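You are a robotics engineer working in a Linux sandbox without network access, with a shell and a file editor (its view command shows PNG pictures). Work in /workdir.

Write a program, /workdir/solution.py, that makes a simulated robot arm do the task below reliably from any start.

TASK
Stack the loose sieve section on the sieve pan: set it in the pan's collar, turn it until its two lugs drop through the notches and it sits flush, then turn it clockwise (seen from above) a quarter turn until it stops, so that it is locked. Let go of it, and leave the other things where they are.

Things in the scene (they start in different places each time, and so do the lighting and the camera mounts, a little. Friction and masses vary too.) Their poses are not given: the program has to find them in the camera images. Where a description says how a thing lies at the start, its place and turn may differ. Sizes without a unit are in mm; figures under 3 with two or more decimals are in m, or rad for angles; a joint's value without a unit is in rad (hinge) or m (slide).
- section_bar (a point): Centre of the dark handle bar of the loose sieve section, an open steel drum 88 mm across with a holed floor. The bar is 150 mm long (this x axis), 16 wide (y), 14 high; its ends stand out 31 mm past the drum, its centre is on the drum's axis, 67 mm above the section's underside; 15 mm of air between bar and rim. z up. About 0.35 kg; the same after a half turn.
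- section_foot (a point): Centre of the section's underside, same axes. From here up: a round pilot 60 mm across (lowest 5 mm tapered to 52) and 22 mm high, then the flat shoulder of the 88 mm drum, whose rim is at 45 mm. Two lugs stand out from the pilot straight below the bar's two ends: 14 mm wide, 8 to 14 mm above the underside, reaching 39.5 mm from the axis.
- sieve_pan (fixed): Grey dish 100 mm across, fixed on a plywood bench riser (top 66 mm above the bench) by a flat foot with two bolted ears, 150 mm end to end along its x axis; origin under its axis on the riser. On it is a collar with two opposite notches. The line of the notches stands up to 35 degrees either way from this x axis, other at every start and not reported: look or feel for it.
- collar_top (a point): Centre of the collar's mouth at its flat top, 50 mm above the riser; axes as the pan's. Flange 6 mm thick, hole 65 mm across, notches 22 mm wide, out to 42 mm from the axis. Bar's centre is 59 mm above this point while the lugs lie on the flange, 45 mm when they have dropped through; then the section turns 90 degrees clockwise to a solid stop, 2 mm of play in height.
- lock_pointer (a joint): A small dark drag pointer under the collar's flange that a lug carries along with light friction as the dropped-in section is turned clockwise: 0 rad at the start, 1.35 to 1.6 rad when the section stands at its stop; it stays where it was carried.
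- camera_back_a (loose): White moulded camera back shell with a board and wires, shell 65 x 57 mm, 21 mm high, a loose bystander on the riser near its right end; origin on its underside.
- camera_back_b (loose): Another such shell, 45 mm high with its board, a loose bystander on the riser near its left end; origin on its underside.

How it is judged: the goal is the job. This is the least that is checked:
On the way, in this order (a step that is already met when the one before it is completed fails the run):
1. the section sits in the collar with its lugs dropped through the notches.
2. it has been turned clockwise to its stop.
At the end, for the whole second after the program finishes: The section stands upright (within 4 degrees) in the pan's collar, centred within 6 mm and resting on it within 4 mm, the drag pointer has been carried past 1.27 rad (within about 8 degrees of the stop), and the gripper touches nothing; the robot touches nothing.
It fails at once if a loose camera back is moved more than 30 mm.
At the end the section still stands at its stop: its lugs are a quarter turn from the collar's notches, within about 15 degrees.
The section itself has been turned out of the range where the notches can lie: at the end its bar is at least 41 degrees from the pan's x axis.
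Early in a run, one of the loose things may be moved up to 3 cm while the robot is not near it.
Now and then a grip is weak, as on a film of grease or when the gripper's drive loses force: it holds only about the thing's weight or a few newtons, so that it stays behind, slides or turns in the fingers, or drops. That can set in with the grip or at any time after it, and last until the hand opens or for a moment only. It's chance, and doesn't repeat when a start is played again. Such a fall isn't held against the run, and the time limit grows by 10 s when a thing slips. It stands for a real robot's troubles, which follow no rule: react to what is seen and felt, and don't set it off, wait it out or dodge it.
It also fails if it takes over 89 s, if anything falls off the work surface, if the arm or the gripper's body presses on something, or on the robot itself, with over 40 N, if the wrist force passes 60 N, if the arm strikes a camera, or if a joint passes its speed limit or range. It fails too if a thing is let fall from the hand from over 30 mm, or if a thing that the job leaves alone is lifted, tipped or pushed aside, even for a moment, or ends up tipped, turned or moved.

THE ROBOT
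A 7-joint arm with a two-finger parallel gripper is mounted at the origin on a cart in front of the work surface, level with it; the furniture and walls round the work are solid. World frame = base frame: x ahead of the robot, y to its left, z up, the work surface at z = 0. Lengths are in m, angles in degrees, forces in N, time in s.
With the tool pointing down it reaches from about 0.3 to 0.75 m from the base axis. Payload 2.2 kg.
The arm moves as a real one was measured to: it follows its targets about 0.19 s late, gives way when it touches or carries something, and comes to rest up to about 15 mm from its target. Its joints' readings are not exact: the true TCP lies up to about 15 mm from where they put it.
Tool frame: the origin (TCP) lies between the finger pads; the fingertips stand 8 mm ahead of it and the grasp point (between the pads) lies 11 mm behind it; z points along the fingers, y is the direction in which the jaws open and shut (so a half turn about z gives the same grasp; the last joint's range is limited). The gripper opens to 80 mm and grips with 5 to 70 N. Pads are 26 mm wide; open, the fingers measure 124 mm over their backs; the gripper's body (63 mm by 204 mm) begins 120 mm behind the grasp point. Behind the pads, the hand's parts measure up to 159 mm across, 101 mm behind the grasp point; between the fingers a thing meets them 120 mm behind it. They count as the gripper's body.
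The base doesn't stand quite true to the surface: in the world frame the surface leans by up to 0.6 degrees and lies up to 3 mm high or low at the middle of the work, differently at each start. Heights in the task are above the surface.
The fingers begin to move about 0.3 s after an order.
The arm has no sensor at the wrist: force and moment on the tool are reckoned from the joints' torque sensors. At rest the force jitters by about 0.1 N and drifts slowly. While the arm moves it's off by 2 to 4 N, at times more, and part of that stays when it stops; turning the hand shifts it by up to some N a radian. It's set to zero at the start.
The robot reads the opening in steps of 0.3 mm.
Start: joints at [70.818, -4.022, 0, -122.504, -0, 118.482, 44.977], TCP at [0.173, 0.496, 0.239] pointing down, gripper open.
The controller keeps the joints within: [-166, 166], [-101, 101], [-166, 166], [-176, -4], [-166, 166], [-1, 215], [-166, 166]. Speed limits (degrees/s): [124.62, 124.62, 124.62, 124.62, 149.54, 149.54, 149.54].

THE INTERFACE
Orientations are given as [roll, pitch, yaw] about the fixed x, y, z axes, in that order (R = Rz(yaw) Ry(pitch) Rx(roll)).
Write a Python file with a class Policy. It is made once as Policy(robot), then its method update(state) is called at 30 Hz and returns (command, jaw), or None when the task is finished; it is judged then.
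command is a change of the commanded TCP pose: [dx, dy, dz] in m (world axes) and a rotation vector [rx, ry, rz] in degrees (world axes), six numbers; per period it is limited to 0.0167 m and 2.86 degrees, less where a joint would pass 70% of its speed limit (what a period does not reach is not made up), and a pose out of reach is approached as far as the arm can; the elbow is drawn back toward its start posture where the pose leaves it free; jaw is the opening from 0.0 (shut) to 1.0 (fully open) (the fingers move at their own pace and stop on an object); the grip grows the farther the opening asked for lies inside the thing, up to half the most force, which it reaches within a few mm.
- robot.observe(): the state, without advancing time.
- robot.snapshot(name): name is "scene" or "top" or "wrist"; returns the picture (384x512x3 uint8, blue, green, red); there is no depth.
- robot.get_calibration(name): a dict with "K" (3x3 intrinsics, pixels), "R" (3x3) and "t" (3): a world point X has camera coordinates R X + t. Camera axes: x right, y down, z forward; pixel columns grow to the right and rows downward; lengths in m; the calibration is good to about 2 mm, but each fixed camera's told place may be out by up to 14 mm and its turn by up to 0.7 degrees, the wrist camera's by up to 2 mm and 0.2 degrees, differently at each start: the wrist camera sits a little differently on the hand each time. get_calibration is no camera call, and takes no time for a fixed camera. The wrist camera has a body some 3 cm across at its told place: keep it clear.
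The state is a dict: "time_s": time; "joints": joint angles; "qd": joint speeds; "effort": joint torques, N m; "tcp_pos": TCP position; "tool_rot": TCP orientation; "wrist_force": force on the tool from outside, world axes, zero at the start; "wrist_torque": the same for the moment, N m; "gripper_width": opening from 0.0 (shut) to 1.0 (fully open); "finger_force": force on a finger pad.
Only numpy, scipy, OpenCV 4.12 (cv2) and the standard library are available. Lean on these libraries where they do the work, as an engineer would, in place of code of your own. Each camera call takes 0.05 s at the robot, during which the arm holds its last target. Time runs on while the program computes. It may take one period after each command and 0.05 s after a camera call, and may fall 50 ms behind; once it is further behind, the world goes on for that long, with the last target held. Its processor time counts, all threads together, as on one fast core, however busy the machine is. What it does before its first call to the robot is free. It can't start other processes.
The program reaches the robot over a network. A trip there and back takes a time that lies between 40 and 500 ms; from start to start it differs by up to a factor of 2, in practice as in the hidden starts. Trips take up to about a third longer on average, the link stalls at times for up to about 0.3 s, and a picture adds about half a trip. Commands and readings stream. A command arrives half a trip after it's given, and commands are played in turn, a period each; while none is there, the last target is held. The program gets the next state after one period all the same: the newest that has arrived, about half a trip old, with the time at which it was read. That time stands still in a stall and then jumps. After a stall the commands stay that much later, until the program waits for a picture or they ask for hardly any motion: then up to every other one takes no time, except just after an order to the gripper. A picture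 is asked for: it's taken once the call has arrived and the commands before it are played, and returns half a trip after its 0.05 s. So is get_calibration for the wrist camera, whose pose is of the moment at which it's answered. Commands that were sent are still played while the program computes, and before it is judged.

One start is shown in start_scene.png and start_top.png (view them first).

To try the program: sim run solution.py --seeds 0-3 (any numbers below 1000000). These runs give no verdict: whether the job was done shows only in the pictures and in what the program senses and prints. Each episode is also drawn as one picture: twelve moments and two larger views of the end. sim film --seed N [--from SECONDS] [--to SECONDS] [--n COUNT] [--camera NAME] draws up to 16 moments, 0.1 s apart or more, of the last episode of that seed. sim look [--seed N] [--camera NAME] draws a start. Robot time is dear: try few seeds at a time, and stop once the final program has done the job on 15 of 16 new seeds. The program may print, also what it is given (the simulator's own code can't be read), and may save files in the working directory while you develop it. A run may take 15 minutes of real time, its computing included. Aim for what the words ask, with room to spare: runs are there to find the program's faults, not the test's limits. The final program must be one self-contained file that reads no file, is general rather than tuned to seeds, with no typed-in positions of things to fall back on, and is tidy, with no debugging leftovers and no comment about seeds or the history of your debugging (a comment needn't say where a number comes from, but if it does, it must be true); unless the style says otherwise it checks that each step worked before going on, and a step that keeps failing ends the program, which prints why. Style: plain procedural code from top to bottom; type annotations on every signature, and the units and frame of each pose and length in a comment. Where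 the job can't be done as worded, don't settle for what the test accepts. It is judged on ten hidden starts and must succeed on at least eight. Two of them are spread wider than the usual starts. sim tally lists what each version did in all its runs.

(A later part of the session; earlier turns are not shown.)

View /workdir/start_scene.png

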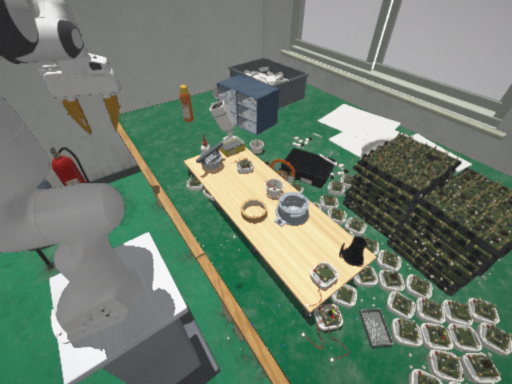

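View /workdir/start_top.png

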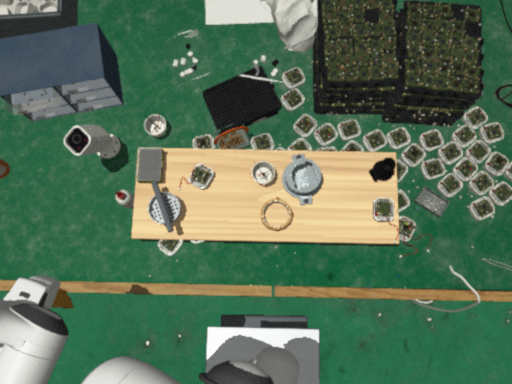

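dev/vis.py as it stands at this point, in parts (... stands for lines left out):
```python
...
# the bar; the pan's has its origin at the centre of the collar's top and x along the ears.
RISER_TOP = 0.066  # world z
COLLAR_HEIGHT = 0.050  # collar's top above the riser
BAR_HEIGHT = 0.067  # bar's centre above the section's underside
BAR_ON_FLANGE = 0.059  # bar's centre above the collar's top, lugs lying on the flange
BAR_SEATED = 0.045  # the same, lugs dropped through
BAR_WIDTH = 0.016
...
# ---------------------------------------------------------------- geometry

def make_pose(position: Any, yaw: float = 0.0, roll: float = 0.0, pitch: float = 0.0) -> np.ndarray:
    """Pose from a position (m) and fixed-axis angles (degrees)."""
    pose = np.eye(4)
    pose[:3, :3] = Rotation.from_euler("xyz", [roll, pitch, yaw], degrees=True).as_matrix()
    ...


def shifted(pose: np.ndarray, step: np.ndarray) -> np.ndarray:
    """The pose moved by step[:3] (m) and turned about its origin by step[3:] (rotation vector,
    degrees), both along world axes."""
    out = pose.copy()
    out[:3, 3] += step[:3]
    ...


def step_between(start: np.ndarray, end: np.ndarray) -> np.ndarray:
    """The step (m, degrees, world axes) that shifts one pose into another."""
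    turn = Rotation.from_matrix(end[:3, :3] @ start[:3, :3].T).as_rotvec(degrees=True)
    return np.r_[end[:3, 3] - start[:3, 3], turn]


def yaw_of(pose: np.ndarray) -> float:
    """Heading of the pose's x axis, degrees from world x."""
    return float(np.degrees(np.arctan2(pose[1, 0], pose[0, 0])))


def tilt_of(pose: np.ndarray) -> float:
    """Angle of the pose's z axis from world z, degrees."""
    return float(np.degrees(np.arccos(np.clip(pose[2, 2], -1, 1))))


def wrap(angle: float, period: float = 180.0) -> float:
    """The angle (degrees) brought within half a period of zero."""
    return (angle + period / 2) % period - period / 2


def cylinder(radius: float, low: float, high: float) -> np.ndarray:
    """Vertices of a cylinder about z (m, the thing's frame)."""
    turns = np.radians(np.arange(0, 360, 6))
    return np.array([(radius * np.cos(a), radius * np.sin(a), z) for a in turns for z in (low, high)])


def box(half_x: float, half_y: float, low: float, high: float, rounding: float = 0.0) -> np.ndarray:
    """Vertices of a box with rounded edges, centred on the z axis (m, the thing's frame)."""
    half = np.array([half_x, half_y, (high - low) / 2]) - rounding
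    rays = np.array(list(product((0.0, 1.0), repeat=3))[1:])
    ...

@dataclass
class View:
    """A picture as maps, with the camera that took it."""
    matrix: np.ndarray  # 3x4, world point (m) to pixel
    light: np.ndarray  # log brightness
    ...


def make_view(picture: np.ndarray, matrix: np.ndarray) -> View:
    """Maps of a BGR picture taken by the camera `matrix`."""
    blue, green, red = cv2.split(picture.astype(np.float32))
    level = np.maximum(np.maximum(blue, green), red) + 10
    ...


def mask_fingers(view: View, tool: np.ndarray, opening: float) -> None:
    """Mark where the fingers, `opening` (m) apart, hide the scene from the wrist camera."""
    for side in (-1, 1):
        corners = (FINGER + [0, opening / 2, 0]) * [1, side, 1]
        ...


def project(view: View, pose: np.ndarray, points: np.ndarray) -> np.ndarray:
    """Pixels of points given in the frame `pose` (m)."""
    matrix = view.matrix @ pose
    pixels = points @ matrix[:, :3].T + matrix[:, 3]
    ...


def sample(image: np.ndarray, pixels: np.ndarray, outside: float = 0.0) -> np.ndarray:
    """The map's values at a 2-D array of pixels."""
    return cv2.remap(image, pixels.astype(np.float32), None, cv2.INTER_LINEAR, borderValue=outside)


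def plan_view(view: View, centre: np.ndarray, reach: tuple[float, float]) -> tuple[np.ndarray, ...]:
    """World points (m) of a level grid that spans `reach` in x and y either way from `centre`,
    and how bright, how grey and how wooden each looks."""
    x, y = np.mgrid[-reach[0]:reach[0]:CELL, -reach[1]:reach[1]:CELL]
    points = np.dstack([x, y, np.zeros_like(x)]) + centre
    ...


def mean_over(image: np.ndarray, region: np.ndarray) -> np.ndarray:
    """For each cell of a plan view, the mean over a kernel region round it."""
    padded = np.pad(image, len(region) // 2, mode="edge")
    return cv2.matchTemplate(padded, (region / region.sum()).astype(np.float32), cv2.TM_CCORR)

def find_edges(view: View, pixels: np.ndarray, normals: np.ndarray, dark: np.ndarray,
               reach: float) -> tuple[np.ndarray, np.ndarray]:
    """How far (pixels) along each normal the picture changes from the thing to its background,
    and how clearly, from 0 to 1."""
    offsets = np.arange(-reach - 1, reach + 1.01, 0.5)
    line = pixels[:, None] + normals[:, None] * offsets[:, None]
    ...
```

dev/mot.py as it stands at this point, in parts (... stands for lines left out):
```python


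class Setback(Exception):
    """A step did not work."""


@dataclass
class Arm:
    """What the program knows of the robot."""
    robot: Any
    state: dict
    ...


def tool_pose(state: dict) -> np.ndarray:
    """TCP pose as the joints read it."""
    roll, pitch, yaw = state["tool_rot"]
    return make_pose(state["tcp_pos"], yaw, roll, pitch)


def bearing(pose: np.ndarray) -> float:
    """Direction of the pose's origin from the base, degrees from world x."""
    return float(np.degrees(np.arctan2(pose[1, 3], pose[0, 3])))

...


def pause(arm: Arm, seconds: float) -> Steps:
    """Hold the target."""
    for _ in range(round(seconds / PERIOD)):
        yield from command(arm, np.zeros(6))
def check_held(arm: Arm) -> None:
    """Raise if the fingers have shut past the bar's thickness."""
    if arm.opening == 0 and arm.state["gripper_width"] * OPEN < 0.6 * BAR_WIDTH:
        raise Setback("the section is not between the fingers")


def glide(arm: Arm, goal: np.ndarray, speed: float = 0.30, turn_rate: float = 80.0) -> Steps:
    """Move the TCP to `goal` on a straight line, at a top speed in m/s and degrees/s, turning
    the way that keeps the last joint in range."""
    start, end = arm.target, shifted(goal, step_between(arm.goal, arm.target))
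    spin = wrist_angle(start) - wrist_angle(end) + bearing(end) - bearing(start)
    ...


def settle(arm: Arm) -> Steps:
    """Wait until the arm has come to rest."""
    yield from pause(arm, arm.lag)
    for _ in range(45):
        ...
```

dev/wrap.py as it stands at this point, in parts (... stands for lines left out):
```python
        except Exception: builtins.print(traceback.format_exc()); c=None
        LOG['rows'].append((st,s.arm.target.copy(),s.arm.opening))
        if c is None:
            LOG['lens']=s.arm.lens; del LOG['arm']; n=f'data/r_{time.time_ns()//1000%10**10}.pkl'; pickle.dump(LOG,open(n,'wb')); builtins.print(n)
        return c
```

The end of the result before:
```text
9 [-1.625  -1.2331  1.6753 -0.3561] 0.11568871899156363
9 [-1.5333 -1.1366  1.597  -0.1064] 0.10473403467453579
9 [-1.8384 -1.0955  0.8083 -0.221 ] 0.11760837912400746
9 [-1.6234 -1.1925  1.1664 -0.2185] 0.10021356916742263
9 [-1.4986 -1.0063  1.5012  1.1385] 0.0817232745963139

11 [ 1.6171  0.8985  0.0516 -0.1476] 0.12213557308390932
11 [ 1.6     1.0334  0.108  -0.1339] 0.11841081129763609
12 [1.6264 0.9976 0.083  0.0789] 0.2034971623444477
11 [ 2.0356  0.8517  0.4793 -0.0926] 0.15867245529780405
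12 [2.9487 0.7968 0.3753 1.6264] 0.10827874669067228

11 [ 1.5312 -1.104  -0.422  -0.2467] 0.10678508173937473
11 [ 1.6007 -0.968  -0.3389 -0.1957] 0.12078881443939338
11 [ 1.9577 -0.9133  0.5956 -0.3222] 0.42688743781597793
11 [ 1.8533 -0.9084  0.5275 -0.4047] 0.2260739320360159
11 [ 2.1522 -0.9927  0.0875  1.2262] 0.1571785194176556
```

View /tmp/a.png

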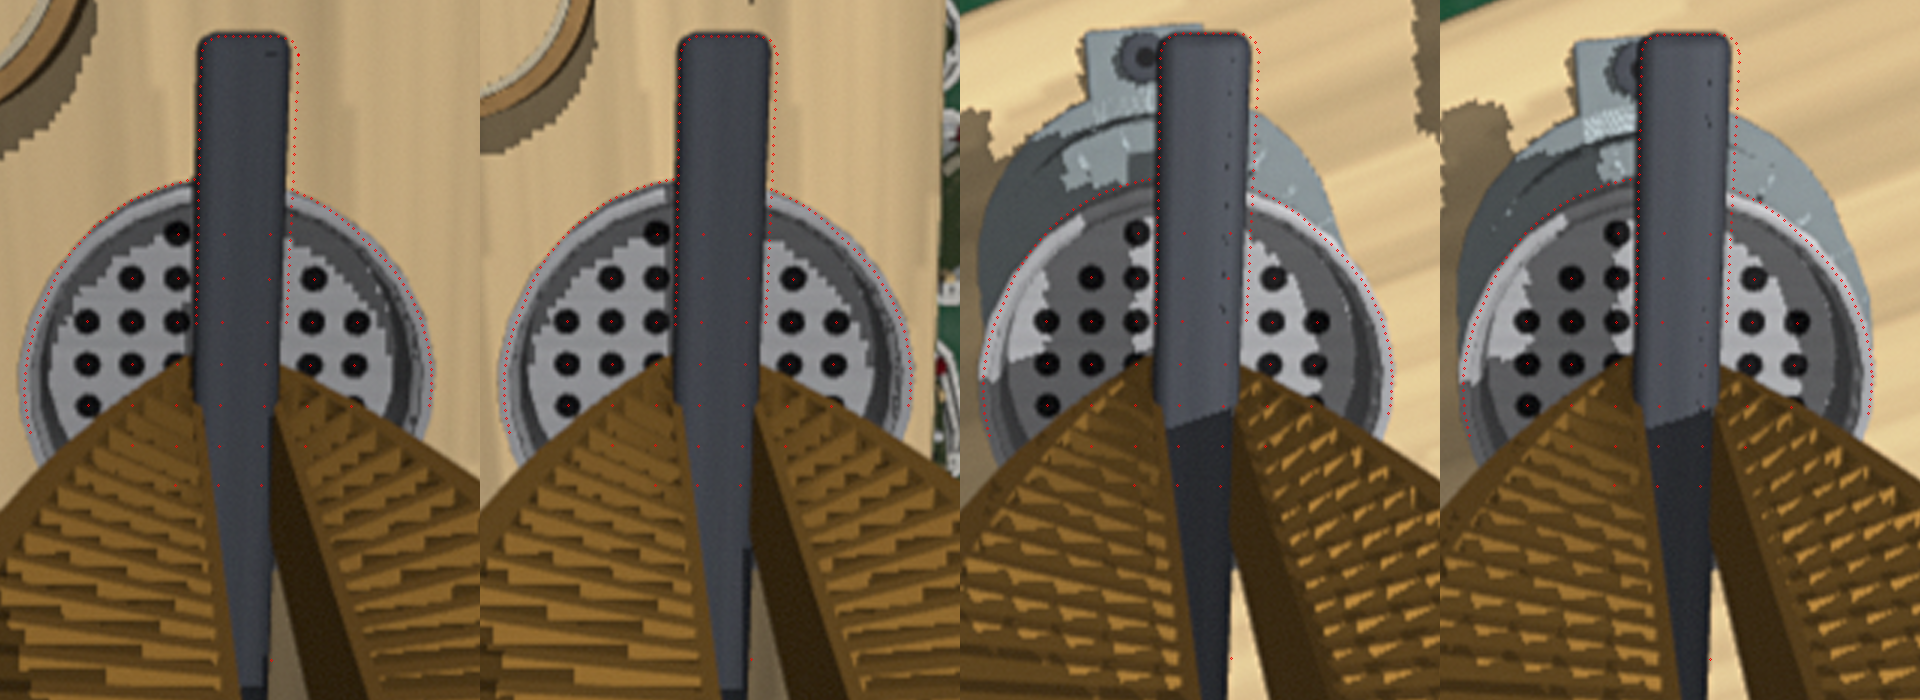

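```bash
cd /workdir; cat > solution.py <<'E'
"""Stack the sieve section on the pan and lock it with a quarter turn.

The top camera finds both things roughly; the wrist camera then measures each from close by, so
that the errors of the joints' readings cancel. After every try, whether it went well or not, the
section is let go and looked at, and the next try starts from where it really is.

Lengths are in m and angles in degrees. A pose is a 4x4 matrix in the world frame unless its
comment names another. The section's frame has its origin at the bar's centre, x along the bar and
z up; the pan's has its origin at the centre of the collar's top, x along the ears and z up.
"""
from collections.abc import Callable, Generator
from dataclasses import dataclass
from itertools import product
from typing import Any, NamedTuple

import cv2
import numpy as np
from scipy.spatial.distance import cdist
from scipy.spatial.transform import Rotation

RISER_TOP = 0.066  # m, world z
COLLAR_HEIGHT = 0.050  # m, collar's top above the riser
BAR_HEIGHT = 0.067  # m, bar's centre above the section's underside
BAR_ON_FLANGE = 0.059  # m, bar's centre above the collar's top while the lugs lie on the flange
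BAR_SEATED = 0.045  # m, the same once they have dropped through
PILOT_IN = (BAR_HEIGHT + BAR_ON_FLANGE) / 2  # m, below this the pilot is in the collar
LUGS_IN = (BAR_ON_FLANGE + BAR_SEATED) / 2  # m, below this the lugs are in the notches
BAR_WIDTH = 0.016  # m
MOUTH_RADIUS = 0.0325  # m, the collar's hole
NOTCH_RADIUS = 0.042  # m
NOTCH_WIDTH = 0.022  # m
NOTCH_RANGE = 40.0  # degrees either way from the pan's x axis, with room for error
WORK_CENTRE = np.array([0.53, 0.0, RISER_TOP])  # m, world: middle of the area searched
WORK_REACH = (0.23, 0.46)  # m, world x and y either way from it

PERIOD = 1 / 30  # s
OPEN = 0.080  # m, finger opening
NARROW = 0.044  # m, finger opening that clears the bar and stays inside the drum's rim
GRIP_DEPTH = 0.011  # m, TCP below the bar's centre
CARRY_GAP = 0.028  # m, section's underside above the collar's top on the way
SAG = 0.012  # m, height the arm loses as it takes up the section's weight
PRESS = 0.008  # m, aimed at beyond a contact; the soft arm makes a few newtons of it
MAX_FORCE = 30.0  # N
MAX_TOOL_TILT = 38.0  # degrees; beyond this the gripper's body comes near the things on the riser
GOOD_MATCH = 0.55  # share of a shape that must show in a picture
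TRIES = 5

CELL = 0.0025  # m, side of a cell of a plan view
KERNEL_X, KERNEL_Y = np.mgrid[-32:33, -32:33] * CELL  # m, world offsets from a cell
KERNEL_R = np.hypot(KERNEL_X, KERNEL_Y)

Fit = tuple[np.ndarray, float]  # a pose and the share of the shape that matches the picture
Steps = Generator[tuple[list[float], float], None, Any]  # yields one command a period


class Setback(Exception):
    """A step did not work."""


# ---------------------------------------------------------------- geometry

def make_pose(position: Any, yaw: float = 0.0, roll: float = 0.0, pitch: float = 0.0) -> np.ndarray:
    """Pose from a position (m) and fixed-axis angles (degrees)."""
    pose = np.eye(4)
    pose[:3, :3] = Rotation.from_euler("xyz", [roll, pitch, yaw], degrees=True).as_matrix()
    pose[:3, 3] = position
    return pose


def shifted(pose: np.ndarray, step: Any) -> np.ndarray:
    """The pose moved by step[:3] (m) and turned about its origin by step[3:] (rotation vector,
    degrees), both along world axes."""
    out = pose.copy()
    out[:3, 3] += step[:3]
    out[:3, :3] = Rotation.from_rotvec(step[3:], degrees=True).as_matrix() @ pose[:3, :3]
    return out


def raised(pose: np.ndarray, height: float) -> np.ndarray:
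    """The pose moved along world z by `height` (m)."""
    return shifted(pose, [0, 0, height, 0, 0, 0])


def turned(pose: np.ndarray, angle: float) -> np.ndarray:
    """The pose turned anticlockwise (degrees) about the vertical through its origin."""
    return shifted(pose, [0, 0, 0, 0, 0, angle])


def step_between(start: np.ndarray, end: np.ndarray) -> np.ndarray:
    """The step (m, degrees, world axes) that shifts one pose into another."""
    turn = Rotation.from_matrix(end[:3, :3] @ start[:3, :3].T).as_rotvec(degrees=True)
    return np.r_[end[:3, 3] - start[:3, 3], turn]


def distance_in_plan(one: np.ndarray, other: np.ndarray) -> float:
    """Distance (m) between two poses in world x and y."""
    return float(np.linalg.norm(one[:2, 3] - other[:2, 3]))


def yaw_of(pose: np.ndarray) -> float:
    """Heading of the pose's x axis, degrees from world x."""
    return float(np.degrees(np.arctan2(pose[1, 0], pose[0, 0])))


def tilt_of(pose: np.ndarray) -> float:
    """Angle of the pose's z axis from world z, degrees."""
    return float(np.degrees(np.arccos(np.clip(pose[2, 2], -1, 1))))


def straightened(pose: np.ndarray, max_tilt: float = 0.0) -> np.ndarray:
    """The pose turned toward upright until it leans by `max_tilt` (degrees) at most."""
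    axis = np.cross(pose[:3, 2], [0, 0, 1])
    excess = max(tilt_of(pose) - max_tilt, 0)
    return shifted(pose, np.r_[0, 0, 0, axis * excess / (np.linalg.norm(axis) + 1e-12)])


def wrap(angle: float, period: float = 180.0) -> float:
    """The angle (degrees) brought within half a period of zero."""
    return (angle + period / 2) % period - period / 2


HALF_TURN = make_pose([0, 0, 0], yaw=180)  # the section looks and works the same after it
FACING = make_pose([0, 0, 0], roll=180)  # tool axes in the frame of a thing that it points down on


# ---------------------------------------------------------------- shapes

class Shape(NamedTuple):
    """What a thing looks like; all points in m, in the thing's frame."""
    dark: list[np.ndarray]  # vertices of dark convex parts, in front of everything else
    grey: list[np.ndarray]  # vertices of grey convex parts
    holes: np.ndarray = np.empty((0, 3))  # centres of small black holes


def cylinder(radius: float, low: float, high: float) -> np.ndarray:
    """Vertices of a cylinder about z (m, the thing's frame)."""
    turns = np.radians(np.arange(0, 360, 6))
    return np.array([(radius * np.cos(a), radius * np.sin(a), z) for a in turns for z in (low, high)])


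def box(half_x: float, half_y: float, low: float, high: float, rounding: float = 0.0) -> np.ndarray:
    """Vertices of a box with rounded edges, centred on the z axis (m, the thing's frame)."""
    half = np.array([half_x, half_y, (high - low) / 2]) - rounding
    rays = np.array(list(product((0.0, 1.0), repeat=3))[1:])
    corner = half + rounding * rays / np.linalg.norm(rays, axis=1, keepdims=True)
    signs = np.array(list(product((-1, 1), repeat=3)))
    return np.unique((signs[:, None] * corner).reshape(-1, 3), axis=0) + [0, 0, (high + low) / 2]


FLOOR_HOLES = np.array([(0.0105 * i, 0.0105 * j, -0.041)
                        for i, j in product(range(-3, 4), repeat=2) if i * i + j * j <= 10])
SECTION = Shape([box(0.075, 0.008, -0.007, 0.007, 0.003)],
                [cylinder(0.044, -0.045, -0.022), cylinder(0.029, -0.066, -0.045)], FLOOR_HOLES)
BAR_AND_HOLES = SECTION._replace(grey=[])  # what still shows against the grey pan
DISH = Shape([], [cylinder(0.050, -0.046, 0.0), cylinder(0.0575, -0.050, -0.046)])
PAN = Shape([], DISH.grey + [box(0.075, 0.016, -0.050, -0.046)])
# Corners (m, tool frame) of a generous hull of the finger on the +y side, jaws shut.
FINGER = np.array([(x, y, z) for z, back in ((0.010, 0.005), (-0.050, 0.028), (-0.112, 0.044))
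                   for x in (-0.016, 0.016) for y in (-0.003, back)])


# ---------------------------------------------------------------- vision

class View(NamedTuple):
    """A picture as maps, with the camera that took it."""
    matrix: np.ndarray  # 3x4, world point (m) to pixel
    light: np.ndarray  # log brightness
    tint: np.ndarray  # lack of blue: about 0 on grey and 0.35 on wood, in shadow as in light
    green: np.ndarray  # excess of green over red
    finger: np.ndarray  # 1 where the fingers hide the scene
    dots: np.ndarray  # pixels of the centres of small dark dots


def find_dots(light: np.ndarray) -> np.ndarray:
    """Centres (pixels) of the small dark dots in a brightness map."""
    depth = cv2.GaussianBlur(light, (0, 0), 3.5) - cv2.GaussianBlur(light, (0, 0), 1.4)
    rows, columns = np.nonzero((depth == cv2.dilate(depth, np.ones((5, 5)))) & (depth > 0.2))
    offsets = []
    for axis in (1, 0):
        before, after = (np.roll(depth, way, axis)[rows, columns] for way in (1, -1))
        offsets.append(0.5 * (before - after) / (before + after - 2 * depth[rows, columns] - 1e-9))
    return np.c_[columns + offsets[0], rows + offsets[1]]


def make_view(picture: np.ndarray, matrix: np.ndarray) -> View:
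    """Maps of a BGR picture taken by the camera `matrix`."""
    blue, green, red = cv2.split(picture.astype(np.float32))
    level = np.maximum(np.maximum(blue, green), red) + 10
    light = np.log(level)
    return View(matrix, light, (np.maximum(red, green) - blue) / level, (green - red) / level,
                np.zeros_like(level), find_dots(light))


def project(view: View, pose: np.ndarray, points: np.ndarray) -> np.ndarray:
    """Pixels of points given in the frame `pose` (m)."""
    matrix = view.matrix @ pose
    pixels = points @ matrix[:, :3].T + matrix[:, 3]
    return pixels[..., :2] / pixels[..., 2:]


def sample(image: np.ndarray, pixels: np.ndarray, outside: float = 0.0) -> np.ndarray:
    """The map's values at a 2-D array of pixels."""
    return cv2.remap(image, pixels.astype(np.float32), None, cv2.INTER_LINEAR, borderValue=outside)


def mask_fingers(view: View, tool: np.ndarray, opening: float) -> None:
    """Mark where the fingers, `opening` (m) apart, hide the scene from the wrist camera."""
    for side in (-1, 1):
        corners = (FINGER + [0, opening / 2, 0]) * [1, side, 1]
        hull = cv2.convexHull(project(view, tool, corners).round().astype(np.int32))
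        cv2.fillConvexPoly(view.finger, hull, 1.0)


def plan_view(view: View, centre: np.ndarray, reach: tuple[float, float]) -> tuple[np.ndarray, ...]:
    """World points (m) of a level grid that spans `reach` in x and y either way from `centre`,
    and how bright, how grey and how wooden each looks."""
    x, y = np.mgrid[-reach[0]:reach[0]:CELL, -reach[1]:reach[1]:CELL]
    points = np.dstack([x, y, np.zeros_like(x)]) + centre
    pixels = project(view, np.eye(4), points)
    light, tint, green = (sample(image, pixels, 1.0) for image in (view.light, view.tint, view.green))
    not_black = np.clip((light - 3.4) / 0.3, 0, 1)
    grey = np.clip((0.24 - tint) / 0.1, 0, 1) * np.clip((0.25 - green) / 0.1, 0, 1) * not_black
    wood = np.clip((tint - 0.1) / 0.08, 0, 1) * (green < 0.1)
    return points, light, grey, wood


def mean_over(image: np.ndarray, region: np.ndarray) -> np.ndarray:
    """For each cell of a plan view, the mean over a kernel region round it."""
    padded = np.pad(image, len(region) // 2, mode="edge")
    return cv2.matchTemplate(padded, (region / region.sum()).astype(np.float32), cv2.TM_CCORR)


def peaks(score: np.ndarray) -> list[tuple[int, int]]:
    """The three best cells of a plan view's scores that lie 40 mm apart or more, best first."""
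    apart = 2 * round(0.04 / CELL) + 1
    cells = np.argwhere(score == cv2.dilate(score, np.ones((apart, apart))))
    return [tuple(cell) for cell in cells[np.argsort(-score[tuple(cells.T)])[:3]]]


def spot_sections(view: View, centre: np.ndarray, reach: tuple[float, float]) -> list[np.ndarray]:
    """Rough poses, best first, of what looks like a dark bar across a grey disc, on the level
    of `centre` (m, world) and within `reach` (m) of it."""
    points, light, grey, _ = plan_view(view, centre, reach)
    disc = mean_over(grey, KERNEL_R < 0.036)
    yaws = np.arange(0, 180, 7.5)
    scores = []
    for yaw in np.radians(yaws):
        along = KERNEL_X * np.cos(yaw) + KERNEL_Y * np.sin(yaw)
        across = KERNEL_Y * np.cos(yaw) - KERNEL_X * np.sin(yaw)
        bar, left, right = ((abs(along) < 0.072) & (abs(across - side) < 0.006) for side in (0, 0.019, -0.019))
        contrast = np.minimum(mean_over(light, left), mean_over(light, right)) - mean_over(light, bar)
        ends = np.minimum(mean_over(grey, bar & (along > 0.05)), mean_over(grey, bar & (along < -0.05)))
        scores.append(disc + 0.5 * ends + 2 * np.minimum(contrast, 0.6))
    best = np.argmax(scores, axis=0)
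    return [make_pose(points[cell], yaws[best[cell]]) for cell in peaks(np.max(scores, axis=0))]


def spot_pans(view: View, centre: np.ndarray, reach: tuple[float, float]) -> list[np.ndarray]:
    """Rough poses, best first, of what looks like a grey disc on wood, with the collar on the
    level of `centre` (m, world) and within `reach` (m) of it."""
    half_way = np.array([0, 0, COLLAR_HEIGHT / 2])
    points, _, grey, wood = plan_view(view, centre - half_way, reach)
    score = mean_over(grey, KERNEL_R < 0.050) + 0.7 * mean_over(wood, (KERNEL_R > 0.056) & (KERNEL_R < 0.070))
    return [make_pose(points[cell] + half_way) for cell in peaks(score)]


def silhouette(view: View, pose: np.ndarray, vertices: np.ndarray) -> tuple[np.ndarray, np.ndarray]:
    """Evenly spaced points (m, the thing's frame) round a convex part as the camera would see
    it, and their outward normals in the picture."""
    pixels = project(view, pose, vertices)
    order = cv2.convexHull(pixels.astype(np.float32), returnPoints=False)[:, 0]
    order = np.r_[order, order[0]]
    sides = np.diff(pixels[order], axis=0)
    lengths = np.linalg.norm(sides, axis=1) + 1e-9
    ends = np.r_[0, np.cumsum(lengths)]
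    at = np.arange(0, ends[-1], max(2.5, ends[-1] / 400))
    points = np.array([np.interp(at, ends, column) for column in vertices[order].T]).T
    normals = sides[:, ::-1] * [1, -1] / lengths[:, None]
    return points, normals[np.searchsorted(ends, at, side="right") - 1]


def unhidden(view: View, pose: np.ndarray, points: np.ndarray, covers: list[tuple[np.ndarray, np.ndarray]],
             margin: float) -> np.ndarray:
    """Which points (m, the thing's frame) lie clear of the fingers and `margin` pixels outside
    each of the silhouettes `covers`."""
    pixels = project(view, pose, points)
    seen = sample(view.finger, pixels[None], 1.0)[0] == 0
    for rim, normals in covers:
        seen &= (pixels @ normals.T - (project(view, pose, rim) * normals).sum(axis=1)).max(axis=1) > margin
    return seen


def edge_gaps(view: View, pixels: np.ndarray, normals: np.ndarray, dark: bool,
              reach: float) -> tuple[np.ndarray, np.ndarray]:
    """How far (pixels) along each normal the picture changes from the thing to its background,
    and how clearly, from 0 to 1."""
    offsets = np.arange(-reach - 1, reach + 1.01, 0.5)
    line = pixels[:, None] + normals[:, None] * offsets[:, None]
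    profile = np.minimum(sample(view.tint, line), 0.35) + 0.4 * dark * sample(view.light, line)
    rise = (profile[:, 4:] - profile[:, :-4]) * (sample(view.finger, line, 1.0)[:, 2:-2] == 0)
    offsets = offsets[2:-2]
    best = np.argmax(rise * np.exp(-0.5 * (offsets / reach) ** 2), axis=1)
    near = np.maximum(rise, 0) ** 2 * (abs(offsets - offsets[best, None]) <= 1) + 1e-12
    clarity = np.clip((rise[np.arange(len(best)), best] - 0.04) / 0.08, 0, 1)
    return near @ offsets / near.sum(axis=1), clarity


def compare(view: View, shape: Shape, pose: np.ndarray, reach: float) -> np.ndarray:
    """One row for each visible mark of the shape: its point (m, the thing's frame), a direction
    in the picture, how far that way (pixels, up to `reach`) it was found, how clearly, and its
    weight. Holes are left out of wide searches, where one would be taken for its neighbour."""
    parts = [silhouette(view, pose, vertices) for vertices in shape.dark + shape.grey]
    rows = [np.empty((0, 8))]
    for index, (points, normals) in enumerate(parts):
        dark = index < len(shape.dark)
        seen = unhidden(view, pose, points, [] if dark else parts[:index] + parts[index + 1:], 1.0)
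        gaps, clarity = edge_gaps(view, project(view, pose, points), normals, dark, reach)
        rows.append(np.c_[points, normals, gaps, clarity, np.ones(len(points))][seen])
    if len(shape.holes) and len(view.dots) and reach <= 5:
        holes = shape.holes[unhidden(view, pose, shape.holes, parts[:len(shape.dark)], 4.0)]
        pixels = project(view, pose, holes)
        gaps = view.dots[cdist(pixels, view.dots).argmin(axis=1)] - pixels
        found = np.linalg.norm(gaps, axis=1) < reach
        for way in np.eye(2):
            rows.append(np.c_[holes, np.tile(way, (len(holes), 1)), gaps @ way, found, np.full(len(holes), 4.0)])
    return np.concatenate(rows)


def fit_shape(view: View, shape: Shape, pose: np.ndarray, may_tilt: bool = False,
              reaches: tuple[float, ...] = (12, 9, 6, 5, 4, 3, 2)) -> Fit:
    """The pose refined until the shape lies on the picture, searched within each of `reaches`
    (pixels) in turn."""
    units = np.diag([0.001, 0.001, 0.001, 0.5, 0.5, 0.5])[[0, 1, 2, 3, 4, 5] if may_tilt else [0, 1, 2, 5]]
    match = 0.0
    for reach in reaches:
        rows = compare(view, shape, pose, reach)
        if len(rows) < 40:
            return pose, 0.0
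        points, normals, (gaps, clarity, weights) = rows[:, :3], rows[:, 3:5], rows[:, 5:].T
        pixels = project(view, pose, points)
        slopes = np.array([((project(view, shifted(pose, unit), points) - pixels) * normals).sum(axis=1)
                           for unit in units]).T
        amounts = np.zeros(len(units))
        for _ in range(4):
            robust = slopes.T * weights * clarity / (1 + ((gaps - slopes @ amounts) / (0.3 * reach)) ** 2)
            amounts = np.linalg.solve(robust @ slopes + 0.02 * reach * np.eye(len(units)), robust @ gaps)
        pose = shifted(pose, amounts @ units)
        match = float(np.average(clarity * (abs(gaps - slopes @ amounts) < 1.2), weights=weights))
    return pose, match


def best_fit(fits: list[Fit]) -> Fit:
    """The fit that matches best."""
    return max(fits, key=lambda fit: fit[1])


def fit_pan(view: View, guess: np.ndarray) -> Fit:
    """The pan in a wrist picture, searched round the pose `guess`."""
    dish, _ = best_fit([fit_shape(view, DISH, spot) for spot in spot_pans(view, guess[:3, 3], (0.09, 0.09))])
    pan, _ = best_fit([fit_shape(view, PAN, turned(dish, yaw), reaches=(3,)) for yaw in range(-90, 90, 5)])
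    return fit_shape(view, PAN, pan, reaches=(6, 4, 3, 2, 2))


def notch_evidence(view: View, pan: np.ndarray, headings: np.ndarray) -> np.ndarray:
    """For each heading of the notch line (degrees from world x), how much of the two notches'
    edges shows in the picture; a mouth's rim that runs on across a notch counts against it."""
    sides = [(x, way * NOTCH_WIDTH / 2, 0, way) for x in np.linspace(0.033, 0.039, 7) for way in (-1, 1)]
    ends = [(np.sqrt(NOTCH_RADIUS ** 2 - y ** 2), y, 1, 0) for y in np.linspace(-0.009, 0.009, 10)]
    rim = [(np.sqrt(MOUTH_RADIUS ** 2 - y ** 2), y, 1, 0) for y in np.linspace(-0.008, 0.008, 8)]
    votes = np.tile([1.0] * len(sides) + [0.7] * len(ends) + [-0.7] * len(rim), 2)
    edges = np.array(sides + ends + rim)  # place (m) and normal, pan frame with x along the notches
    edges = np.r_[edges, -edges]
    spin = np.exp(1j * np.radians(headings - yaw_of(pan)))[:, None]
    places, normals = (edges[:, 0] + 1j * edges[:, 1]) * spin, (edges[:, 2] + 1j * edges[:, 3]) * spin
    light = cv2.GaussianBlur(view.light, (0, 0), 0.7)
    inner, outer = (sample(light, project(view, pan, np.dstack([at.real, at.imag, np.zeros(at.shape)])))
                    for at in (places - 0.001 * normals, places + 0.001 * normals))
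    return np.tanh(abs(outer - inner) / 0.08) @ votes / votes.clip(0).sum()


def shape_near(section: np.ndarray, pan: np.ndarray) -> Shape:
    """What can be seen of the section at that pose: the drum's outline is lost against the pan."""
    return BAR_AND_HOLES if distance_in_plan(section, pan) < 0.04 else SECTION


def fit_section(view: View, guess: np.ndarray, pan: np.ndarray) -> Fit:
    """The section in a wrist picture, searched round the pose `guess`: first upright, on the
    riser or in the collar, and failing that fallen over."""
    standing = pan[2, 3] - COLLAR_HEIGHT + BAR_HEIGHT  # m, world z
    spots = spot_sections(view, np.r_[guess[:2, 3], standing], (0.14, 0.14))
    starts = spots + [make_pose(pan[:3, 3] + [0, 0, height], yaw_of(spot) + turn)
                      for spot in spots if distance_in_plan(spot, pan) < 0.05
                      for height in (BAR_SEATED, BAR_ON_FLANGE) for turn in (-4, 4)]
    section, _ = best_fit([fit_shape(view, shape_near(start, pan), start) for start in starts])
    upright = fit_shape(view, shape_near(section, pan), section, True, (5, 4, 3, 2))
    if upright[1] > 0.75:
        return upright
    leaning = [spot @ make_pose([0, 0, 0], roll=roll, pitch=pitch) for spot in spots
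               for roll, pitch in product((-50, -25, 0, 25, 50), repeat=2) if np.hypot(roll, pitch) < 60]
    rough = sorted((fit_shape(view, SECTION, start, True, (14, 10, 7, 4)) for start in leaning),
                   key=lambda fit: -fit[1])
    return best_fit([upright] + [fit_shape(view, SECTION, start, True) for start, _ in rough[:5]])


# ---------------------------------------------------------------- motion

@dataclass
class Arm:
    """What the program knows of the robot."""
    robot: Any
    state: dict
    aim: np.ndarray  # TCP pose that the commands so far should lead to
    lens: np.ndarray  # 3x4, tool-frame point (m) to wrist camera pixel
    lag: float  # s from a command until its effect is read
    opening: float = OPEN  # m, asked of the fingers


def tool_pose(state: dict) -> np.ndarray:
    """TCP pose as the joints read it."""
    roll, pitch, yaw = state["tool_rot"]
    return make_pose(state["tcp_pos"], yaw, roll, pitch)


def connect(robot: Any) -> Arm:
    """Read the wrist camera's mount and time the link."""
    asked = robot.observe()["time_s"]
    camera = robot.get_calibration("wrist")
    state = robot.observe()
    tool = tool_pose(state)
    lens = camera["K"] @ np.c_[camera["R"], camera["t"]] @ tool
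    return Arm(robot, state, tool, lens, 0.3 + min(2 * (state["time_s"] - asked), 0.55))


def bearing(pose: np.ndarray) -> float:
    """Direction of the pose's origin from the base, degrees from world x."""
    return float(np.degrees(np.arctan2(pose[1, 3], pose[0, 3])))


def wrist_angle(pose: np.ndarray) -> float:
    """Roughly the last joint's angle (degrees) with the tool at the pose's place and heading."""
    return wrap(45 + bearing(pose) - yaw_of(pose), 360)


def nearest_half_turn(pose: np.ndarray, wrist: float) -> np.ndarray:
    """The pose or its half turn, whichever brings the last joint nearer to `wrist` (degrees)."""
    return min((pose, pose @ HALF_TURN), key=lambda option: abs(wrist_angle(option) - wrist))


def command(arm: Arm, goal: np.ndarray) -> Steps:
    """Aim at the nearby TCP pose `goal` for one period."""
    step = step_between(arm.aim, goal)
    arm.aim = goal
    yield step.tolist(), arm.opening / OPEN


def pause(arm: Arm, seconds: float) -> Steps:
    """Hold the target."""
    for _ in range(round(seconds / PERIOD)):
        yield from command(arm, arm.aim)


def holding(arm: Arm) -> bool:
    """Whether the fingers are shut on something as thick as the bar."""
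    return arm.opening == 0 and arm.state["gripper_width"] * OPEN > 0.5 * BAR_WIDTH


def check_grip(arm: Arm) -> None:
    """Raise if the fingers are shut but the section is gone."""
    if arm.opening == 0 and not holding(arm):
        raise Setback("the section is not between the fingers")


def glide(arm: Arm, goal: np.ndarray, speed: float = 0.35, turn_rate: float = 85.0,
          until: Callable[[], bool] | None = None, guarded: bool = True) -> Steps:
    """Move the TCP to `goal` on a straight line, at a top speed in m/s and degrees/s, turning
    the way that keeps the last joint in range. Returns whether `until` cut the move short."""
    start = arm.aim
    spin = wrist_angle(start) - wrist_angle(goal) + bearing(goal) - bearing(start)
    rest = step_between(turned(start, spin), goal)
    length, angle = np.linalg.norm(rest[:3]), abs(spin) + np.linalg.norm(rest[3:])
    seconds = max(1.5 * length / speed, 1.5 * angle / turn_rate, np.sqrt(5 * length), 0.2)
    for share in np.linspace(0, 1, round(seconds / PERIOD) + 1)[1:]:
        share = share * share * (3 - 2 * share)
        yield from command(arm, shifted(turned(start, spin * share), rest * share))
        check_grip(arm)
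        if guarded and np.linalg.norm(arm.state["wrist_force"]) > MAX_FORCE:
            raise Setback("the hand has run into something")
        if until and until():
            return True
    return False


def settle(arm: Arm) -> Steps:
    """Wait until the arm has come to rest."""
    start = arm.state["time_s"]
    yield from pause(arm, arm.lag)
    for _ in range(15):
        before = arm.state
        yield from pause(arm, 0.1)
        check_grip(arm)
        seconds = arm.state["time_s"] - before["time_s"]
        step = step_between(tool_pose(before), tool_pose(arm.state))
        still = np.linalg.norm(step[:3]) < 0.006 * seconds and np.linalg.norm(step[3:]) < 2.5 * seconds
        if still and arm.state["time_s"] > start + arm.lag:
            return


def arrive(arm: Arm) -> Steps:
    """Come to rest in the air. The next move starts from where the arm really stands, and so
    makes up for what friction and load have kept it from reaching."""
    yield from settle(arm)
    arm.aim = tool_pose(arm.state)


def wrist_view(arm: Arm) -> View:
    """A wrist picture, taken at rest."""
    picture = arm.robot.snapshot("wrist")
    arm.state = arm.robot.observe()
    tool = tool_pose(arm.state)
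    view = make_view(picture, arm.lens @ np.linalg.inv(tool))
    mask_fingers(view, tool, arm.state["gripper_width"] * OPEN)
    return view


def top_view(arm: Arm) -> View:
    """A picture from the top camera."""
    camera = arm.robot.get_calibration("top")
    return make_view(arm.robot.snapshot("top"), camera["K"] @ np.c_[camera["R"], camera["t"]])


def look_at(arm: Arm, thing: np.ndarray, height: float) -> Steps:
    """Returns a wrist picture of the pose `thing`, taken with the TCP `height` (m) above it and
    a little behind, so that the fingers do not hide it."""
    arm.opening = OPEN
    goal = straightened(thing) @ make_pose([-0.03, 0, height]) @ FACING
    if distance_in_plan(arm.aim, goal) > 0.08 and arm.aim[2, 3] < goal[2, 3] - 0.02:
        yield from glide(arm, raised(arm.aim, goal[2, 3] - arm.aim[2, 3]))
    yield from glide(arm, goal, speed=0.45)
    yield from arrive(arm)
    return wrist_view(arm)


# ---------------------------------------------------------------- the job

@dataclass
class Collar:
    """Where the section has to go."""
    pose: np.ndarray  # centre of the collar's top, x along the notch line
    ears: float  # heading of the pan's x axis, degrees from world x


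def level_with(collar: Collar, height: float, turn: float = 0.0) -> np.ndarray:
    """Section pose with the bar `height` (m) above the collar, `turn` degrees clockwise of the
    notch line."""
    return collar.pose @ make_pose([0, 0, height], -turn)


def height_over(collar: Collar, section: np.ndarray) -> float:
    """Bar's centre above the collar's top (m)."""
    return float(section[2, 3] - collar.pose[2, 3])


def turn_of(collar: Collar, section: np.ndarray) -> float:
    """How far the bar stands clockwise of the notch line, from -45 to 135 degrees."""
    return wrap(yaw_of(collar.pose) - yaw_of(section) - 45) + 45


def is_seated(collar: Collar, section: np.ndarray) -> bool:
    """Whether the section stands in the collar with its lugs dropped through."""
    return (distance_in_plan(collar.pose, section) < 0.012 and tilt_of(section) < 8
            and abs(height_over(collar, section) - BAR_SEATED) < LUGS_IN - BAR_SEATED)


def survey_collar(arm: Arm, guesses: list[np.ndarray]) -> Steps:
    """Returns the Collar, from a far look at the first of the poses `guesses` that shows the pan
    and a close look with the hand turned as it will be when it brings the section."""
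    headings = np.arange(-90.0, 90.0)  # degrees from world x
    for guess in guesses:
        pan, evidence, stand = guess, np.zeros(len(headings)), guess
        for height in (0.12, 0.055):
            view = yield from look_at(arm, stand, height)
            pan, match = fit_pan(view, pan)
            if match < GOOD_MATCH:
                break
            evidence += notch_evidence(view, pan, headings)
            possible = abs(wrap(headings - yaw_of(pan))) <= NOTCH_RANGE
            notches = make_pose(pan[:3, 3], headings[possible][evidence[possible].argmax()])
            stand = nearest_half_turn(notches, wrist=-38)  # leaves room for the quarter turn
        else:
            return Collar(stand, yaw_of(pan))
    raise Setback("the pan is not to be seen")


def find_section(arm: Arm, collar: Collar, guess: np.ndarray) -> Steps:
    """Returns the section's pose, looked for round the pose `guess` and then wherever the top
    camera sees something like it."""
    def over(place: np.ndarray) -> np.ndarray:
        """The level pose to look down on: no lower than a standing section's bar."""
        level = max(collar.pose[2, 3] - COLLAR_HEIGHT + BAR_HEIGHT, min(place[2, 3], collar.pose[2, 3] + BAR_SEATED))
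        return make_pose(np.r_[place[:2, 3], level], yaw_of(place))

    for height in (0.11, 0.16):
        view = yield from look_at(arm, over(guess), height)
        section, match = fit_section(view, guess, collar.pose)
        if match > GOOD_MATCH:
            return section
    yield from glide(arm, make_pose([0.25, 0.35, 0.32], 55) @ FACING)  # m, world: out of the top camera's way
    yield from arrive(arm)
    for spot in spot_sections(top_view(arm), WORK_CENTRE + [0, 0, BAR_HEIGHT], WORK_REACH)[:2]:
        view = yield from look_at(arm, over(nearest_half_turn(spot, 0)), 0.13)
        section, match = fit_section(view, spot, collar.pose)
        if match > GOOD_MATCH:
            return section
    raise Setback("the section is not to be seen")


def grasp(arm: Arm, collar: Collar, section: np.ndarray) -> Steps:
    """Take the section by the middle of its bar. Returns the grip: its pose in the tool frame."""
    if is_seated(collar, section):
        wrist = turn_of(collar, section) - 38
    else:
        wrist = float(np.clip(wrist_angle(collar.pose), -60, 60))
    section = nearest_half_turn(section, wrist)
    lean = MAX_TOOL_TILT if tilt_of(section) > 6 else 0.0

    def hand_at(height: float) -> np.ndarray:
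        """TCP pose `height` (m) back from the bar's centre along the line of approach."""
        return straightened(section, lean) @ make_pose([0, 0, height]) @ FACING

    arm.opening = NARROW
    if abs(wrist_angle(arm.aim) - wrist_angle(section)) > 30 or lean:
        yield from glide(arm, hand_at(0.08))
    yield from glide(arm, hand_at(0.03), speed=0.15)
    yield from arrive(arm)
    section, match = fit_shape(wrist_view(arm), shape_near(section, collar.pose), section, True, (6, 5, 4, 3, 2))
    if match < GOOD_MATCH - 0.1:
        raise Setback("the section is not where it was seen")
    yield from glide(arm, hand_at(-GRIP_DEPTH), speed=0.08)
    yield from settle(arm)
    arm.opening = 0.0
    yield from pause(arm, arm.lag + 0.55)
    check_grip(arm)
    arm.aim = tool_pose(arm.state)
    grip = np.linalg.inv(arm.aim) @ (section if lean else straightened(section))
    pitch = -np.degrees(np.arcsin(-grip[2, 0]))  # the pads square the bar up in all but this
    return FACING @ make_pose([grip[0, 3], 0, -grip[2, 3]], pitch=pitch)


def measure_grip(arm: Arm, collar: Collar, grip: np.ndarray) -> np.ndarray:
    """The section's pose in the tool frame as the wrist camera sees it now, allowing that it
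    may have slid or swung from `grip`."""
    view = wrist_view(arm)
    tool = tool_pose(arm.state)
    shape = shape_near(tool @ grip, collar.pose)
    section, match = fit_shape(view, shape, tool @ grip, True, (5, 4, 3, 2))
    if match < 0.75:
        starts = [tool @ grip @ make_pose([along, 0, -down], pitch=swing)
                  for along, down, swing in product((-0.005, 0, 0.005), (0, 0.008, 0.016), (-12, 0, 12))]
        section, match = best_fit([fit_shape(view, shape, start, True, (8, 5, 4, 3, 2)) for start in starts])
    if match < GOOD_MATCH:
        raise Setback("the section is not to be seen in the hand")
    return np.linalg.inv(tool) @ section


def bring(arm: Arm, grip: np.ndarray, section: np.ndarray, **how: Any) -> Steps:
    """Glide so that the section, held with `grip` (tool frame), comes to the pose `section`."""
    return (yield from glide(arm, section @ np.linalg.inv(grip), **how))


def squared(grip: np.ndarray) -> np.ndarray:
    """The grip (tool frame) without a tilt as small as the camera's error, about the drum's floor."""
    floor = make_pose(FLOOR_HOLES.mean(axis=0))
    upright = FACING @ grip @ floor
    return FACING @ (straightened(upright) if tilt_of(upright) < 4 else upright) @ np.linalg.inv(floor)


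def carry(arm: Arm, collar: Collar, grip: np.ndarray) -> Steps:
    """Lift the section and bring it just above the collar, lugs over the notches. Returns the
    grip (tool frame) as seen there. If it slides on the way up, it is set down again."""
    place = arm.aim @ grip
    over_collar = level_with(collar, BAR_HEIGHT + CARRY_GAP)
    lift = max(over_collar[2, 3] - place[2, 3], 0.02)
    try:
        yield from glide(arm, raised(arm.aim, lift + SAG), speed=0.2)
        yield from arrive(arm)
        before, grip = grip, squared(measure_grip(arm, collar, grip))
        if grip[2, 3] - before[2, 3] > 0.007:
            raise Setback("the section slides in the fingers")
        yield from bring(arm, grip, over_collar, speed=0.25)
    except Setback:
        if holding(arm):
            yield from bring(arm, grip, raised(place, lift), speed=0.25, guarded=False)
            yield from bring(arm, grip, raised(place, -PRESS), speed=0.15, guarded=False)
            yield from settle(arm)
        raise
    yield from bring(arm, grip, level_with(collar, BAR_HEIGHT + 0.014), speed=0.05)
    yield from arrive(arm)
    try:
        grip = squared(measure_grip(arm, collar, grip))
    except Setback as setback:  # the collar is the nearest place to set it down in any case
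        print(f"Going on by feel: {setback}.")
    yield from bring(arm, grip, level_with(collar, BAR_HEIGHT + 0.004), speed=0.04)
    yield from arrive(arm)
    return grip


def seat(arm: Arm, collar: Collar, grip: np.ndarray) -> Steps:
    """Lower the section until its lugs are through the notches. Where it is held up, feel for
    the mouth or the notches, and correct `collar` by what is found."""
    def section() -> np.ndarray:
        """The section's pose as the joints read it."""
        return tool_pose(arm.state) @ grip

    def below(height: float) -> bool:
        """Whether the bar has come lower than `height` (m) above the collar."""
        return height_over(collar, section()) < height

    def press(turn: float = 0.0) -> Steps:
        """Press the section down on the collar's axis, `turn` degrees clockwise of the notches."""
        yield from bring(arm, grip, level_with(collar, BAR_SEATED - PRESS, turn), speed=0.04)
        yield from settle(arm)

    yield from press()
    if not below(PILOT_IN):
        for radius, way in product((0.009, 0.017), np.radians(np.arange(0, 360, 45))):
            aside = make_pose([radius * np.cos(way), radius * np.sin(way), BAR_ON_FLANGE - 0.004])
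            if (yield from bring(arm, grip, collar.pose @ aside, speed=0.045, until=lambda: below(PILOT_IN))):
                collar.pose[:2, 3] = section()[:2, 3]
                break
        else:
            raise Setback("the pilot does not enter the collar")
        yield from press()
    if not below(LUGS_IN):
        middle = wrap(yaw_of(collar.pose) - collar.ears)  # degrees clockwise of the notches as seen
        for turn in (-12, 12, middle - NOTCH_RANGE, middle + NOTCH_RANGE + 10):
            goal = level_with(collar, BAR_SEATED - 0.003, turn)
            if (yield from bring(arm, grip, goal, turn_rate=22, until=lambda: below(LUGS_IN + 0.003))):
                collar.pose = make_pose(collar.pose[:3, 3], yaw_of(section()))
                break
        yield from press()
    if not below(LUGS_IN):
        raise Setback("the lugs do not drop through the notches")


def turn_to_stop(arm: Arm, collar: Collar, grip: np.ndarray) -> Steps:
    """Turn the seated section clockwise until the stop is felt."""
    section = arm.aim @ grip
    turn = turn_of(collar, section)
    axis = make_pose(section[:3, 3])
    torques = [arm.state["wrist_torque"][2]]  # N m about world z
    rate = 0.0  # degrees/s
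    while turn < 112:
        rate = min(rate + 4, float(np.interp(turn, (68, 88), (50, 13))))
        turn += rate * PERIOD
        yield from command(arm, axis @ make_pose([0, 0, 0], -rate * PERIOD) @ np.linalg.inv(axis) @ arm.aim)
        check_grip(arm)
        if arm.state["gripper_width"] * OPEN > BAR_WIDTH + 0.006:
            raise Setback("the section turns in the fingers")
        torques.append(arm.state["wrist_torque"][2])
        if min(torques[-3:]) > np.median(torques) + 0.35:
            yield from settle(arm)
            return
    raise Setback("no stop is felt")


def let_go(arm: Arm) -> Steps:
    """Open the fingers and draw them back from the bar."""
    if arm.opening == 0:
        arm.opening = NARROW
        yield from pause(arm, arm.lag + 0.55)
    yield from arrive(arm)
    yield from glide(arm, arm.aim @ make_pose([0, 0, -0.05]), speed=0.2, guarded=False)


def job(arm: Arm) -> Steps:
    """The whole task."""
    view = top_view(arm)
    section = spot_sections(view, WORK_CENTRE + [0, 0, BAR_HEIGHT], WORK_REACH)[0]
    pans = spot_pans(view, WORK_CENTRE + [0, 0, COLLAR_HEIGHT], WORK_REACH)
    collar = yield from survey_collar(arm, [pan for pan in pans if distance_in_plan(pan, section) > 0.07])
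    guess = nearest_half_turn(section, float(np.clip(wrist_angle(collar.pose), -60, 60)))
    section = yield from find_section(arm, collar, guess)
    for _ in range(TRIES):
        stop_felt = False
        try:
            grip = yield from grasp(arm, collar, section)
            if is_seated(collar, section):
                yield from glide(arm, raised(arm.aim, -0.003))
            else:
                grip = yield from carry(arm, collar, grip)
                yield from seat(arm, collar, grip)
            yield from turn_to_stop(arm, collar, grip)
            stop_felt = True
        except Setback as setback:
            print(f"Setback at {arm.state['time_s']:.1f} s: {setback}.")
        guess = tool_pose(arm.state) @ FACING
        yield from let_go(arm)
        section = yield from find_section(arm, collar, guess)
        turn = turn_of(collar, section)
        if is_seated(collar, section) and turn > (82 if stop_felt else 90):
            print(f"Locked: the section is seated, {turn:.0f} degrees clockwise of the notches.")
            return
    raise Setback(f"the section is still not locked after {TRIES} tries")


class Policy:
    """Plays the job, one command a period."""

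    def __init__(self, robot: Any) -> None:
        self.arm = connect(robot)
        self.steps = job(self.arm)

    def update(self, state: dict) -> tuple[list[float], float] | None:
        self.arm.state = state
        try:
            return next(self.steps, None)
        except Setback as setback:
            print(f"Giving up: {setback}.")
            return None
E
cat > dev/wrap.py <<'E'

import pickle,time,traceback,builtins
np.set_printoptions(precision=1,suppress=True,linewidth=200)
LOG={'rows':[],'pics':[],'say':[]}
def say(*a):
    t=LOG['arm'].state['time_s']; LOG['say'].append((t,a)); builtins.print(round(t,1),*[round(float(x),2) if isinstance(x,(float,np.floating)) else x for x in a])
class Spy:
    def __init__(s,r): s.r=r
    def __getattr__(s,n): return getattr(s.r,n)
    def snapshot(s,n):
        im=s.r.snapshot(n); LOG['pics'].append((n,im,s.r.observe(),s.r.get_calibration(n) if n!='wrist' else None)); return im
def ps(p): return f"{p[:3,3]*1000} {Rotation.from_matrix(p[:3,:3]).as_euler('xyz',degrees=True)}"
def hook(name,fn):
    f=globals()[name]
    def g(*a,**k):
        r=f(*a,**k)
        if isinstance(r,Generator):
            def gen():
                v=yield from r
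                fn(a,v); return v
            return gen()
        fn(a,r); return r
    globals()[name]=g
def note(k,a,r): LOG.setdefault('fits',[]).append((len(LOG['pics'])-1,k,r))
hook('fit_pan',lambda a,r:(say('pan',ps(r[0]),r[1]),note('pan',a,r[0])))
hook('survey_collar',lambda a,r:(say('collar',ps(r.pose)),LOG.update(collar=r.pose)))
hook('fit_section',lambda a,r:(say('sec',ps(r[0]),r[1],'rel',(r[0]-a[2])[:3,3]*1000),note('sec',a,r[0])))
hook('grasp',lambda a,r:say('grasp',ps(FACING@r),'w',a[0].state['gripper_width']*80,a[0].state['finger_force']))
hook('measure_grip',lambda a,r:(say('grip',ps(FACING@r)),note('sec',a,tool_pose(a[0].state)@r)))
hook('carry',lambda a,r:say('hover',ps(np.linalg.inv(a[1].pose)@tool_pose(a[0].state)@r)))
hook('seat',lambda a,r:say('seat',ps(np.linalg.inv(a[1].pose)@tool_pose(a[0].state)@a[2])))
hook('turn_to_stop',lambda a,r:say('stop',ps(np.linalg.inv(a[1].pose)@tool_pose(a[0].state)@a[2]),'Mz',a[0].state['wrist_torque'][2],'q7',a[0].state['joints'][6]))
_P=Policy
class Policy(_P):
    def __init__(s,r):
        super().__init__(Spy(r)); LOG['arm']=s.arm; say('lag',s.arm.lag)
    def update(s,st):
        try: c=super().update(st)
        except Exception: builtins.print(traceback.format_exc()); c=None
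        if c is not None and 'meddle' in globals(): c=meddle(s.arm,c)
        LOG['rows'].append((st,s.arm.aim.copy(),s.arm.opening))
        if c is None:
            LOG['lens']=s.arm.lens; del LOG['arm']; n=f'data/r_{time.time_ns()//1000%10**10}.pkl'; pickle.dump(LOG,open(n,'wb')); builtins.print(n)
        return c
E
mkdir -p data/old; mv data/r_* data/old
cat > /tmp/t2.py <<'E'
import pickle,glob,sys,time
sys.path.insert(0,'.')
from solution import *
np.set_printoptions(precision=1,suppress=True,linewidth=200)
def ps(p): return f"{p[:3,3]*1000} {Rotation.from_matrix(p[:3,:3]).as_euler('xyz',degrees=True)}"
def mk(L,i):
    n,im,st,c=L['pics'][i]; tool=tool_pose(st); v=make_view(im,L['lens']@np.linalg.inv(tool)); mask_fingers(v,tool,st['gripper_width']*.08); return v,tool
if __name__=='__main__':
  for f in sorted(glob.glob('data/old/r_*')):
    L=pickle.load(open(f,'rb'))
    pan=make_pose([a for t,a in L['say'] if a[0]=='pan'][0][1])
    for i in (1,2): pan,m=fit_pan(mk(L,i)[0],pan); print('pan',ps(pan),m)
    for i in (3,4,10):
        v,tool=mk(L,i); t=time.time(); s,m=fit_section(v,tool,pan); print('sec',ps(s),round(m,2),(s-pan)[:3,3]*1000,round(time.time()-t,2))
    for i in range(5,10):
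        v,tool=mk(L,i); g=tool@FACING@make_pose([0,0,0.011]); s,m=fit_shape(v,shape_near(g,pan),g,True,(5,4,3,2)); print('grip',ps(FACING@np.linalg.inv(tool)@s),round(m,2))
E
python3 /tmp/t2.py
```

```text
pan [530.9 109.6 126.3] [  0.    0.  -21.9] 0.8750157847007116
pan [529.7 110.8 125.8] [  0.    0.  -19.2] 0.9069767441860465
sec [ 586.2 -205.   143.9] [-1.8 -1.8 13.4] 0.95 [  56.6 -315.7   18.1] 0.17
sec [ 586.2 -203.6  141.7] [-1.3 -1.1 13.3] 0.81 [  56.5 -314.4   15.9] 0.17
sec [528.6 111.5 169.1] [-1.8  0.4 91.3] 0.99 [-1.1  0.8 43.4] 0.18
grip [-2. -1. 16.] [-0.5 -0.5  0. ] 0.86
grip [-1.9 -0.7 16.2] [-0.8 -0.7 -0. ] 0.87
grip [-1.9 -0.9 14.6] [-0.3 -0.1 -0.2] 0.92
grip [-1.9 -0.8 15.1] [-0.7 -0.4 -0.2] 0.88
grip [-1.9 -1.  14. ] [-0.4  0.1  1.3] 0.97
pan [ 537.2 -182.4  119.9] [ 0.  0. 17.] 0.9266666666666666
pan [ 536.4 -180.5  120. ] [ 0.   0.  17.9] 0.9116022099447514
sec [604.  127.5 141.3] [ -1.8   0.6 105.9] 0.92 [ 67.6 307.9  21.3] 0.15
sec [603.3 129.  138.7] [ -1.    0.9 105.9] 0.89 [ 66.9 309.4  18.7] 0.16
sec [ 537.4 -180.6  165.7] [-0.7  1.7 91.2] 0.91 [ 1.  -0.1 45.7] 0.17
grip [ 2.4  1.4 15.9] [-0.8  0.7  0.1] 0.83
grip [ 2.5  1.3 15.5] [-0.2  0.9  0.2] 0.88
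grip [ 2.3  1.1 13. ] [0.1 1.6 0. ] 0.88
grip [ 2.3  1.3 13.6] [-0.4  0.9 -0.1] 0.81
grip [ 2.1  1.1 13.9] [-0.1 -0.9  1.7] 0.92
pan [497.5 144.6 122.5] [  0.   0. -19.] 0.8716216216216216
pan [501.  145.9 118.9] [  0.    0.  -16.2] 0.8953488372093024
sec [ 580.8 -128.2  140.3] [-1.9 -0.3 85.5] 0.98 [  79.8 -274.1   21.4] 0.17
sec [ 580.5 -125.7  138.4] [-1.6  0.1 85.6] 0.86 [  79.5 -271.6   19.5] 0.17
sec [497.3 144.6 165.2] [-1.9 -0.4 67.1] 0.87 [-3.7 -1.2 46.3] 0.18
grip [ 2.2 -0.3 15. ] [-1.4  0.5  0.2] 0.82
grip [ 2.2 -0.3 14.8] [-1.1  0.5  0.1] 0.82
grip [ 2.2 -0.6 12.9] [-1.   1.1 -0. ] 0.88
grip [ 2.2 -0.6 12.4] [-0.4  1.4 -0.1] 0.95
grip [ 2.  -0.5 13.1] [-0.8  0.3  1.5] 0.97
```

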